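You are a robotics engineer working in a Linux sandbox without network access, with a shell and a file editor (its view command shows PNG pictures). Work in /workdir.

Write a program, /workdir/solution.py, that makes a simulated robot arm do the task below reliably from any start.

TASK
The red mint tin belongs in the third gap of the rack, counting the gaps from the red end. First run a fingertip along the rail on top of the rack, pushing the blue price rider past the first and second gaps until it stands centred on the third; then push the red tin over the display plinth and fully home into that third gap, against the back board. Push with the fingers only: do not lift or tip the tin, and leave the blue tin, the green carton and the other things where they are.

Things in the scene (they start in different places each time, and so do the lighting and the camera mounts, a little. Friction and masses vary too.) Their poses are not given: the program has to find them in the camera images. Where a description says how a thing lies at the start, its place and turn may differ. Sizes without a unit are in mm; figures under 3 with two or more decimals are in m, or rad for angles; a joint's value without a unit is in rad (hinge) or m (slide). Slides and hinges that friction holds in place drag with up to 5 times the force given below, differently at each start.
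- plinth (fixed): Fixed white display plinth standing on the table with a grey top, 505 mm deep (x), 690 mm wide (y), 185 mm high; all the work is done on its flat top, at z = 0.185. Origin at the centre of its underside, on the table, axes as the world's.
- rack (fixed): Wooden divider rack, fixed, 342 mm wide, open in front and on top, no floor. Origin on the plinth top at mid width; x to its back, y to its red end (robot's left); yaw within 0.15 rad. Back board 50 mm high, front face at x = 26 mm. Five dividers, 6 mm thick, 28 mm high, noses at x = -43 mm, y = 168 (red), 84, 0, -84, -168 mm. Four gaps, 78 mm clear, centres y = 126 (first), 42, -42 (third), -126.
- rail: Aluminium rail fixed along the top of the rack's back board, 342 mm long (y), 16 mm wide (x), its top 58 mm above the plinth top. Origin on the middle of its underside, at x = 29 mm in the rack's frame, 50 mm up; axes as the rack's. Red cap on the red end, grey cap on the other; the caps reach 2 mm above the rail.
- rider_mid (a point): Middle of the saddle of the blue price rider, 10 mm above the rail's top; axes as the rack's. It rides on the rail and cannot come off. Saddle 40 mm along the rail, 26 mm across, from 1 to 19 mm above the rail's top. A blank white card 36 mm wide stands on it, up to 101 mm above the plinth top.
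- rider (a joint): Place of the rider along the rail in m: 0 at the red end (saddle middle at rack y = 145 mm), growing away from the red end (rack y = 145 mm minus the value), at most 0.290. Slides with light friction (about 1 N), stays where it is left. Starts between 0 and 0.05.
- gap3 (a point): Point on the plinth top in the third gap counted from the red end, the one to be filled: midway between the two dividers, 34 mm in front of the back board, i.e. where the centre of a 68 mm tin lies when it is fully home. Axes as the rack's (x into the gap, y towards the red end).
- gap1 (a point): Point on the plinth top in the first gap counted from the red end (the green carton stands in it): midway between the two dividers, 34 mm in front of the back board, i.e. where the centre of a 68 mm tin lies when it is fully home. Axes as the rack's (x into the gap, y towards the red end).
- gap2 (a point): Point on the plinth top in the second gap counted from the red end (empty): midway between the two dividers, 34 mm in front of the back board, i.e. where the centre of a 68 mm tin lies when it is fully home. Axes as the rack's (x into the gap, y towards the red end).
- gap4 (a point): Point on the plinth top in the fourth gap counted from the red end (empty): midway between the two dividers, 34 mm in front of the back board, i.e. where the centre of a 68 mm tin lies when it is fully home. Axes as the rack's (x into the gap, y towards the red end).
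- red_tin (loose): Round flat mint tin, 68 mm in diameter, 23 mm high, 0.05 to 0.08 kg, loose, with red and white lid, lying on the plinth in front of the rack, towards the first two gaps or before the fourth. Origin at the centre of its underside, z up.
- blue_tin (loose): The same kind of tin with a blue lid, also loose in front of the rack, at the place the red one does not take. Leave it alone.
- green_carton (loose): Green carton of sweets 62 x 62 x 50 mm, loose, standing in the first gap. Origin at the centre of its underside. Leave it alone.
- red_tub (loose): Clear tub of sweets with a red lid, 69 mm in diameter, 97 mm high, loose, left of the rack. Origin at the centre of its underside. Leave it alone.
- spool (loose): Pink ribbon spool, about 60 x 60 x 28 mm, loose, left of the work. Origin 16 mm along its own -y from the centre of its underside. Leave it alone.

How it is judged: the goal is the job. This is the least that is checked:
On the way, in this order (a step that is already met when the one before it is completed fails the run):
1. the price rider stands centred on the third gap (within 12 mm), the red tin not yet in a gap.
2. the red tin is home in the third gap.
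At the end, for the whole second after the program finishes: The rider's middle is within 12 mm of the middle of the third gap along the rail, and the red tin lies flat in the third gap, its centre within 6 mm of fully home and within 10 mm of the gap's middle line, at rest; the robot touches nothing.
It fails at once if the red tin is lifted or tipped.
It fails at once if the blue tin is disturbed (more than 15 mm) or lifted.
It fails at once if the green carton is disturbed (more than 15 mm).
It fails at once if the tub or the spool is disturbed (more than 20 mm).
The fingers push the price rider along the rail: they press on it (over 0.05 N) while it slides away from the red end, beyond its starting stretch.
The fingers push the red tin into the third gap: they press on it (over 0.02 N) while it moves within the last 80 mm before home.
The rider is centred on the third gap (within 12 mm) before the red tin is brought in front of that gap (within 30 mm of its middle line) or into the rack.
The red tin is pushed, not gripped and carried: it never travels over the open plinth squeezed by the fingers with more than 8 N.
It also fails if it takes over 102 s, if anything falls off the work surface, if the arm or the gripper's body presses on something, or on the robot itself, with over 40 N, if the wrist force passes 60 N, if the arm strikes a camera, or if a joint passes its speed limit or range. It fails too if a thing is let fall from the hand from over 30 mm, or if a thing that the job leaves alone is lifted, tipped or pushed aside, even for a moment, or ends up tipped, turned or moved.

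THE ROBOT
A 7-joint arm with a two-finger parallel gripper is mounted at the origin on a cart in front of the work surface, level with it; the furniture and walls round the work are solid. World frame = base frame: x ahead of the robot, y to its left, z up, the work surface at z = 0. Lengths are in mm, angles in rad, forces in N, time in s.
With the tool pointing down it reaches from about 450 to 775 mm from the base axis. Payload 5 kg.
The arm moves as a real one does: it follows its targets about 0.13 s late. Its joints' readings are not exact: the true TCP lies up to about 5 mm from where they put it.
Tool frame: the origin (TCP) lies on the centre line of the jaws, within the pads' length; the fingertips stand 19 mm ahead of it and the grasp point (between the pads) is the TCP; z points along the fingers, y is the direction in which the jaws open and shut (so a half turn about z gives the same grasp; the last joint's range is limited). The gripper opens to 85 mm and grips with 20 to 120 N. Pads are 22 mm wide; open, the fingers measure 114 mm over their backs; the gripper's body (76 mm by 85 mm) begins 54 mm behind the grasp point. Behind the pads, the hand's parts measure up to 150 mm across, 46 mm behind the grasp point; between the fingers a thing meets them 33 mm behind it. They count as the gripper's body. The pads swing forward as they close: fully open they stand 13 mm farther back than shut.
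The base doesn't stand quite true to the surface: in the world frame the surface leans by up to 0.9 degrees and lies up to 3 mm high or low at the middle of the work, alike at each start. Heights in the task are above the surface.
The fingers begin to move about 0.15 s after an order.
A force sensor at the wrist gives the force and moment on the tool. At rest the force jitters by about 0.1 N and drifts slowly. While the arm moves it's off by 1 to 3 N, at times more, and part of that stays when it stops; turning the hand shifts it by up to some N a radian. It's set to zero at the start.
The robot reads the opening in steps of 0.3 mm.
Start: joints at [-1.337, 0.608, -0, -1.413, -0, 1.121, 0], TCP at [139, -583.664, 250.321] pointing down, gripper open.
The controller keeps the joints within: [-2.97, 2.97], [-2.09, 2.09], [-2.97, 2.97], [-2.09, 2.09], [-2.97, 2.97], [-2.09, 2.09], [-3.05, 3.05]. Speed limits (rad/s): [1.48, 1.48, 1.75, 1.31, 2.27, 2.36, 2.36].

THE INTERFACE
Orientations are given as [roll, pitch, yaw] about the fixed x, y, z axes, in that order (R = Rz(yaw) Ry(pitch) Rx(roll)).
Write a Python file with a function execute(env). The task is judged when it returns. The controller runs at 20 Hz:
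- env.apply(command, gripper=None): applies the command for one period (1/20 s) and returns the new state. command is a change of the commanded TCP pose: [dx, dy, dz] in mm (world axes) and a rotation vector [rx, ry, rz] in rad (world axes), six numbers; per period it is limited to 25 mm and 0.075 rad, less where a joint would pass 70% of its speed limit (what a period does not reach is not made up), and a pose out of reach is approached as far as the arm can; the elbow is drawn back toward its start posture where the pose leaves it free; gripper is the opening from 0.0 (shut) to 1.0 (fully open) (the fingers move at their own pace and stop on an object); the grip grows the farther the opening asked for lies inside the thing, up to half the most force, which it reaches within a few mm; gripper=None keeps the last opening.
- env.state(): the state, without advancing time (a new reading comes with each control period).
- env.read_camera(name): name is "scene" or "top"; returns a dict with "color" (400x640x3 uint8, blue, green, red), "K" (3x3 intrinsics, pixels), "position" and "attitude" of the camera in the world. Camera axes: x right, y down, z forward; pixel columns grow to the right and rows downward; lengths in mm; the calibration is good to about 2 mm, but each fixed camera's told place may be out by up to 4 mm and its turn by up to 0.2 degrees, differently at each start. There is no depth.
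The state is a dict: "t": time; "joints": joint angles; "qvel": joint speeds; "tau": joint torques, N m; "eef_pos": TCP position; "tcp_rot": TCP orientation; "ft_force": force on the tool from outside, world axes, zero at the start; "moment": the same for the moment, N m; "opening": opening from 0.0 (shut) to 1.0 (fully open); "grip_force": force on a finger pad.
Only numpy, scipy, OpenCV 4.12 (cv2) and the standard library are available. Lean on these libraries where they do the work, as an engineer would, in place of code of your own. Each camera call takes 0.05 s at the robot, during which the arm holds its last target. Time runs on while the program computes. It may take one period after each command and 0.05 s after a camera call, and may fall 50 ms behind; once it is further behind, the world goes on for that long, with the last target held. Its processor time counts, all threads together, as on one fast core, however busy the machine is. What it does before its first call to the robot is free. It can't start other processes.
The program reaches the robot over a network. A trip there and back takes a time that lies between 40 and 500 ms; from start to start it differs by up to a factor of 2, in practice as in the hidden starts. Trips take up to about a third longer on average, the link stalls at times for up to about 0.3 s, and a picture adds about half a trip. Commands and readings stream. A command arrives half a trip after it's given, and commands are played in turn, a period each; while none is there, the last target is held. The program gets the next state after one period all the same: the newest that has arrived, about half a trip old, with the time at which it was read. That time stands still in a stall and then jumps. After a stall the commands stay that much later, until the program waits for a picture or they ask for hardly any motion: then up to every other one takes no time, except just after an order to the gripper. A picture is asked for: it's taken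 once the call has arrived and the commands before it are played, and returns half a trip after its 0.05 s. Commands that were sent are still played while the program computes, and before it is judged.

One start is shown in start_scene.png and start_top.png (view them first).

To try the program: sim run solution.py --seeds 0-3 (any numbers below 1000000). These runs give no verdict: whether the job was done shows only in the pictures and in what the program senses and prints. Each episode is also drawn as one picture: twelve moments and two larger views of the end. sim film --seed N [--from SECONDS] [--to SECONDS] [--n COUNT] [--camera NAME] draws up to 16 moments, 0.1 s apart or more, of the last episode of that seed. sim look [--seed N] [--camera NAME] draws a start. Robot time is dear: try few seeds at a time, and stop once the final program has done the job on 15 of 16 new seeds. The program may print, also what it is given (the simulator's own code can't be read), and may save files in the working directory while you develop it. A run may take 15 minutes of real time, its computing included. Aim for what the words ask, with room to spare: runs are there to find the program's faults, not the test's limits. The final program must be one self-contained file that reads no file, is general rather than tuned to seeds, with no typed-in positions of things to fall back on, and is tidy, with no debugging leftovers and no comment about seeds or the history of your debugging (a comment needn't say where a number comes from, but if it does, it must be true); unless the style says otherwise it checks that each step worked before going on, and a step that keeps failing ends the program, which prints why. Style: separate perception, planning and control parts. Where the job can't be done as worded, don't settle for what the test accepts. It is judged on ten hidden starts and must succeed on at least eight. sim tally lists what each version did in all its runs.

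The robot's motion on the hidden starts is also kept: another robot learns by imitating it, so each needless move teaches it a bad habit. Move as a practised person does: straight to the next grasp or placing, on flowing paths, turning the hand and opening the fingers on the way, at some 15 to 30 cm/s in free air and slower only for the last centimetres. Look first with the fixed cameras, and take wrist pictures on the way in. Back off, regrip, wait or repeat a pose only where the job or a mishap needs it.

View /workdir/start_scene.png

View /workdir/start_top.png

```bash
cd /workdir; ls -la; sim --help; sim run --help; sim look --help; sim film --help; nproc; python -V
```

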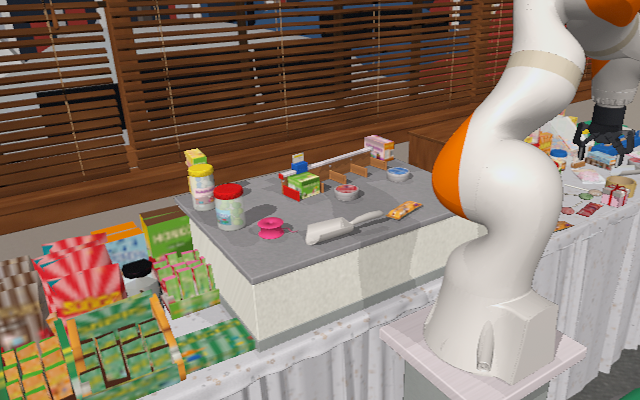

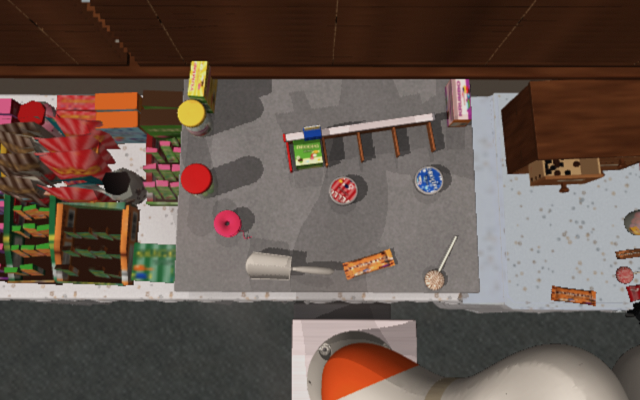

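```text
total 712
drwxr-xr-x  3 agent agent   4096 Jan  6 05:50 .
drwxr-xr-x 23 root  root    4096 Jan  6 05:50 ..
drwxr-xr-x  2 agent agent   4096 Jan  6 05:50 pics
-rw-r--r--  1 agent agent 394818 Jan  1  1970 start_scene.png
-rw-r--r--  1 agent agent 317263 Jan  1  1970 start_top.png
usage: sim [-h] {run,look,film,tally} ...

positional arguments:
  {run,look,film,tally}

options:
  -h, --help            show this help message and exit
usage: sim run [-h] [--seeds SEEDS] [--film] program

positional arguments:
  program

options:
  -h, --help     show this help message and exit
  --seeds SEEDS
  --film
usage: sim look [-h] [--seed SEED] [--camera CAMERA]

options:
  -h, --help       show this help message and exit
  --seed SEED
  --camera CAMERA
usage: sim film [-h] [--seed SEED] [--from START] [--to STOP] [--n N]
                [--camera CAMERA]

options:
  -h, --help       show this help message and exit
  --seed SEED
  --from START
  --to STOP
  --n N
  --camera CAMERA
4
Python 3.13.15
```

```bash
cd /workdir; mkdir -p dev; cat > dev/cap.py <<'E'
import numpy as np, pickle, os, time
def execute(env):
    s=env.state(); print(s)
    d={n:env.read_camera(n) for n in ("top","scene")}
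    d2={n:env.read_camera(n) for n in ("top",)}
    print(env.state()['t'])
    for n in d: print(n,{k:v for k,v in d[n].items() if k!='color'})
    d['top2']=d2['top']
    k=len([f for f in os.listdir('/workdir/dev') if f.startswith('cap_')])
    pickle.dump(d,open('/workdir/dev/cap_%d.pkl'%k,'wb'))
E
time sim run dev/cap.py --seeds 0-0; sim look --seed 1 --camera top; ls pics dev; sim tally
```

```text
seed 0: ran (1.9 s)
  peaks (forces smoothed over 0.04 s; joint_speed as a share of its limit): {'wrist_N': 0.03, 'joint_speed': 0.0}
  printed:
    {'t': 0.0, 'joints': array([-1.33700533e+00,  6.07797238e-01,  1.03407033e-05, -1.41319767e+00,
            1.12531138e-08,  1.12058697e+00,  1.00011313e-05]), 'qvel': array([-0.00388037, -0.00174147, -0.00326945, -0.00031461,  0.00171244,
            0.00546528,  0.00060974]), 'tau': array([ 1.97906413e-01, -5.84795751e+01, -4.48357212e-01,  2.37394846e+01,
           -6.32583470e-01,  3.01650127e-02,  6.11009479e-03]), 'eef_pos': array([ 139.00413567, -583.66869962,  250.32359086]), 'tcp_rot': array([-3.14158674e+00, -1.07796413e-05, -1.33700684e+00]), 'ft_force': array([0., 0., 0.]), 'moment': array([-0.00263328, -0.0017033 , -0.00396087]), 'grip_force': 0.0, 'opening': 1.001592505854801}
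    0.5583
    top {'K': array([[549.15987995,   0.        , 311.33513944],
           [  0.        , 549.15987995, 185.88166545],
           [  0.        ,   0.        ,   1.        ]]), 'position': array([ 268.26920388,  125.76718444, 1456.8978769 ]), 'attitude': array([-2.97074068, -0.00893886, -1.56676148])}
    scene {'K': array([[506.86220672,   0.        , 326.02596705],
           [  0.        , 506.86220672, 201.59000793],
           [  0.        ,   0.        ,   1.        ]]), 'position': array([-597.63581845,  717.45946454,  707.82044779]), 'attitude': array([-1.99085515,  0.01916351, -2.11964012])}
1 run
picture: /workdir/pics/look_1.png
dev:
cap.py
cap_0.pkl

pics:
look_1.png
version 1, dev/cap.py: 1 runs, on seeds 0; peak wrist force 0 N, highest fall 0 mm, largest shift of a thing to be left alone 0 mm
The program as it stands hasn't run.

real	0m6.603s
user	0m0.022s
sys	0m0.007s
```

```bash
cd /workdir; sim run dev/cap.py --seeds 1-7 | grep -v -e "'t'" -e "^   *[-0-9]" | grep -e position -e seed; ls dev pics; cat > dev/v.py <<'E'
import pickle,cv2,numpy as np
T=[];S=[]
for k in range(8):
    d=pickle.load(open(f'dev/cap_{k}.pkl','rb'))
    T.append(cv2.resize(d['top']['color'][40:310,160:500],None,fx=1.5,fy=1.5,interpolation=cv2.INTER_CUBIC))
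cv2.imwrite('dev/t.png',np.vstack([np.hstack(T[:4]),np.hstack(T[4:])]))
d=pickle.load(open(f'dev/cap_0.pkl','rb'))
cv2.imwrite('dev/a.png',cv2.resize(d['top']['color'][90:230,260:470],None,fx=7,fy=7,interpolation=cv2.INTER_CUBIC))
cv2.imwrite('dev/b.png',cv2.resize(d['scene']['color'][110:250,240:450],None,fx=7,fy=7,interpolation=cv2.INTER_CUBIC))
print(np.abs(d['top']['color'].astype(int)-d['top2']['color']).mean())
E
python dev/v.py
```

View /workdir/dev/t.png

View /workdir/dev/a.png

View /workdir/dev/b.png

```text
seed 1: ran (1.85 s)
           [  0.        ,   0.        ,   1.        ]]), 'position': array([ 270.5130548 ,  114.30295718, 1454.07218927]), 'attitude': array([-2.99519852, -0.01172482, -1.58996835])}
           [  0.        ,   0.        ,   1.        ]]), 'position': array([-582.32059234,  735.28953573,  712.25703262]), 'attitude': array([-1.9912954 , -0.00213638, -2.08993179])}
seed 2: ran (2.11 s)
           [  0.        ,   0.        ,   1.        ]]), 'position': array([ 255.08700078,  107.90886528, 1480.7809917 ]), 'attitude': array([-2.97612720e+00,  6.00824177e-04, -1.59956648e+00])}
           [  0.        ,   0.        ,   1.        ]]), 'position': array([-601.63793039,  715.61709796,  718.41611484]), 'attitude': array([-1.99564409, -0.00893513, -2.09727175])}
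seed 3: ran (1.98 s)
           [  0.        ,   0.        ,   1.        ]]), 'position': array([ 270.56033546,  107.32773148, 1476.09140978]), 'attitude': array([-2.98815440e+00, -7.51114311e-04, -1.58324410e+00])}
           [  0.        ,   0.        ,   1.        ]]), 'position': array([-592.72726996,  726.86812033,  722.44355187]), 'attitude': array([-1.98993662, -0.02898692, -2.07934584])}
seed 4: ran (1.99 s)
           [  0.        ,   0.        ,   1.        ]]), 'position': array([ 272.28775074,  112.78358242, 1451.55023238]), 'attitude': array([-2.96856062, -0.01035245, -1.60204087])}
           [  0.        ,   0.        ,   1.        ]]), 'position': array([-586.00526689,  738.34733279,  732.11065534]), 'attitude': array([-2.00496266, -0.01288659, -2.10138834])}
seed 5: ran (2.15 s)
           [  0.        ,   0.        ,   1.        ]]), 'position': array([ 246.13960591,  113.52259301, 1481.02089405]), 'attitude': array([-2.96367635, -0.007292  , -1.58909121])}
           [  0.        ,   0.        ,   1.        ]]), 'position': array([-591.68329792,  743.86807438,  709.7349088 ]), 'attitude': array([-1.96718191,  0.00545878, -2.09496845])}
seed 6: ran (1.95 s)
           [  0.        ,   0.        ,   1.        ]]), 'position': array([ 254.80304459,   94.29656489, 1480.59586278]), 'attitude': array([-2.97973171, -0.00440192, -1.5479364 ])}
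           [  0.        ,   0.        ,   1.        ]]), 'position': array([-580.32734847,  743.81433977,  733.24671444]), 'attitude': array([-1.99025968,  0.01337171, -2.11220346])}
seed 7: ran (2.08 s)
           [  0.        ,   0.        ,   1.        ]]), 'position': array([ 272.32789561,  124.2605746 , 1450.20671347]), 'attitude': array([-2.98897028, -0.03155081, -1.58722401])}
           [  0.        ,   0.        ,   1.        ]]), 'position': array([-611.03470937,  722.46489902,  706.02733043]), 'attitude': array([-1.96316519,  0.0059681 , -2.09858325])}
dev:
cap.py
cap_0.pkl
cap_1.pkl
cap_2.pkl
cap_3.pkl
cap_4.pkl
cap_5.pkl
cap_6.pkl
cap_7.pkl

pics:
look_1.png
0.5530651041666667
```

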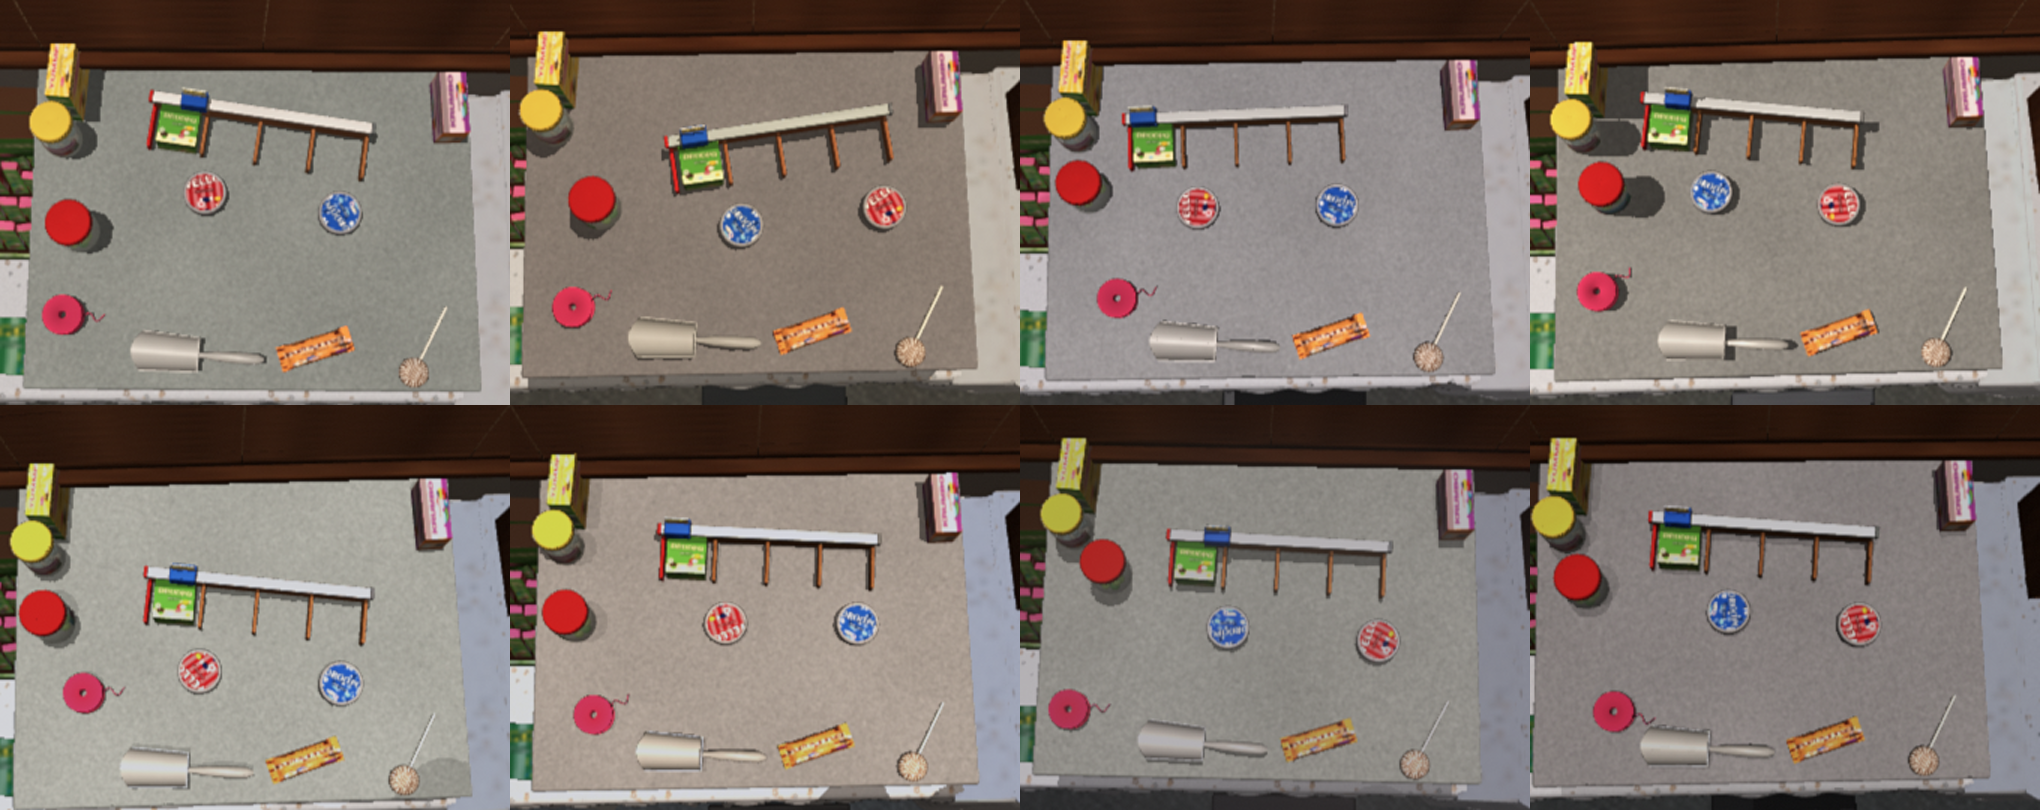

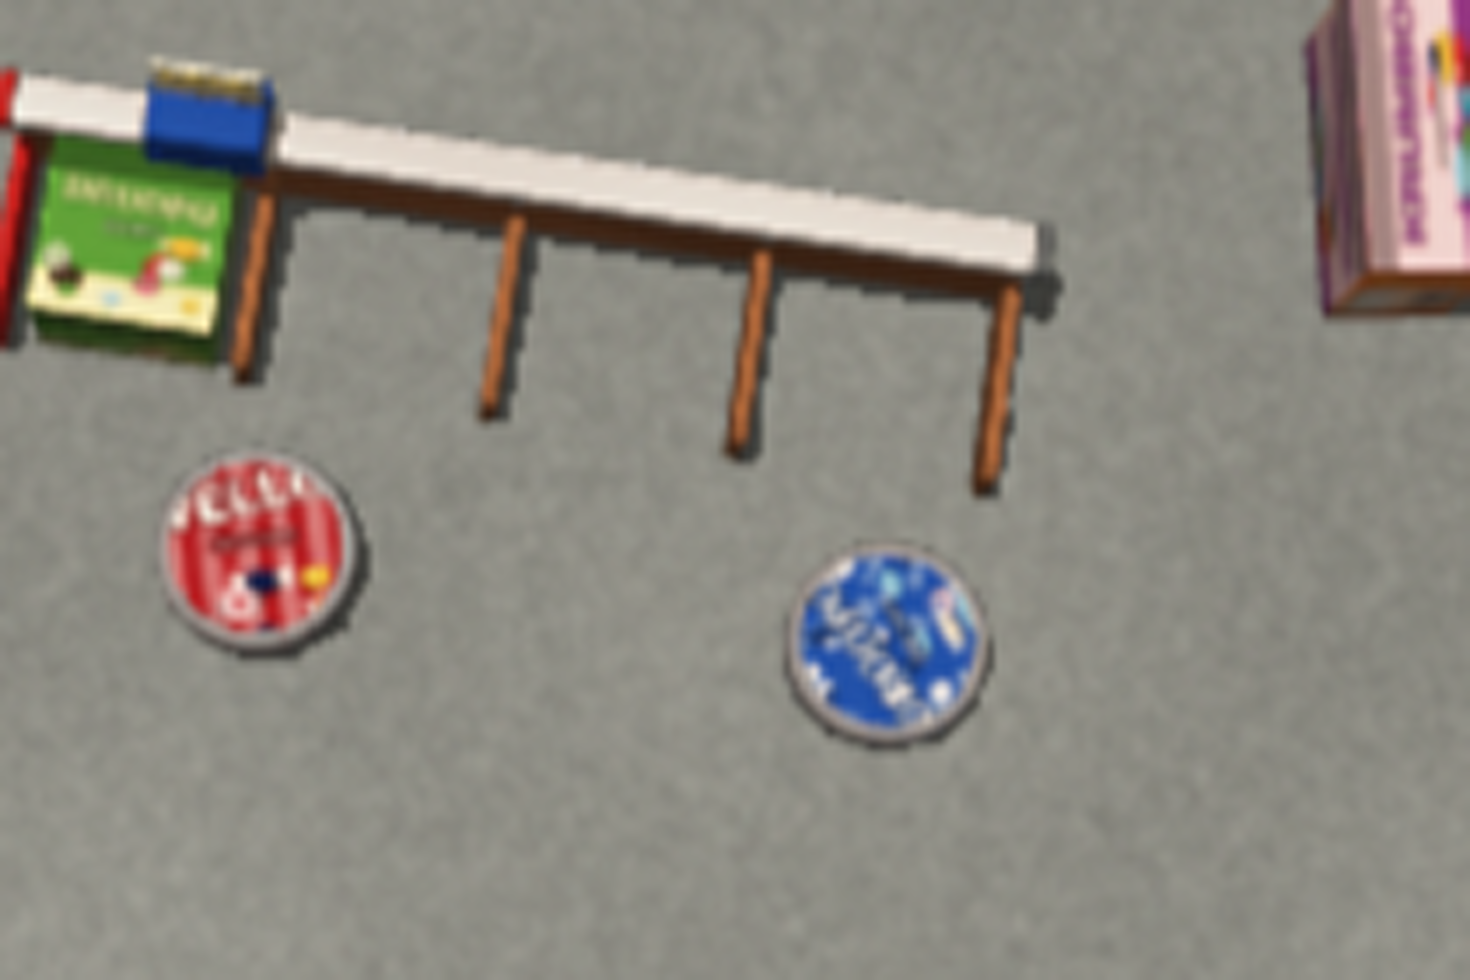

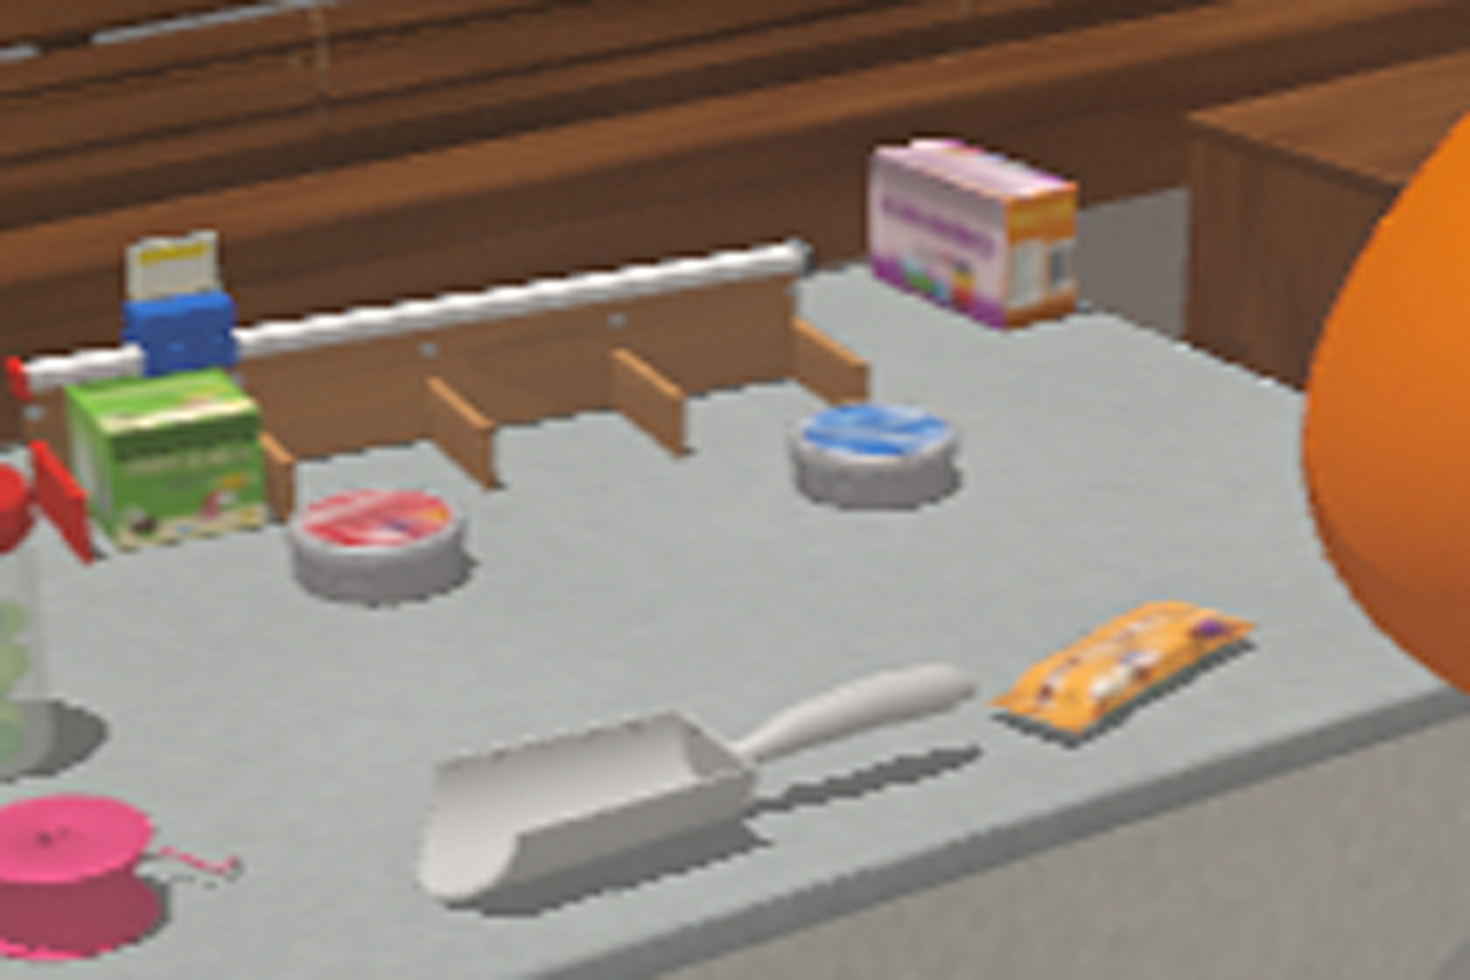

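```bash
cd /workdir; cat > dev/o.py <<'E'
import pickle,cv2,numpy as np
from scipy.spatial.transform import Rotation as Ro
def ortho(c,z,x0=380,x1=860,y0=-300,y1=450):
    R=Ro.from_euler('xyz',c['attitude']).as_matrix()
    A=np.array([[0,-1,x1],[-1,0,y1],[0,0,z]],float)-np.outer(c['position'],[0,0,1])
    return cv2.warpPerspective(c['color'],c['K']@R.T@A,(y1-y0,x1-x0),flags=cv2.INTER_LINEAR|cv2.WARP_INVERSE_MAP)
T=[];S=[]
for k in range(8):
    d=pickle.load(open(f'dev/cap_{k}.pkl','rb'))
    o=ortho(d['top'],213)
    for x in range(400,860,100): cv2.line(o,(0,860-x),(20,860-x),(255,0,255)); cv2.putText(o,str(x),(22,860-x),0,.4,(255,255,255))
    for y in range(-300,450,100): cv2.putText(o,'|'+str(y),(450-y,470),0,.4,(255,255,255))
    T.append(o)
    S.append(cv2.resize(d['scene']['color'][110:250,220:450],None,fx=4,fy=4,interpolation=cv2.INTER_CUBIC))
cv2.imwrite('dev/t.png',np.vstack([np.hstack(T[i:i+2]) for i in range(0,8,2)]))
cv2.imwrite('dev/b.png',np.vstack([np.hstack(S[i:i+2]) for i in range(0,8,2)]))
E
python dev/o.py
```

View /workdir/dev/t.png

View /workdir/dev/b.png

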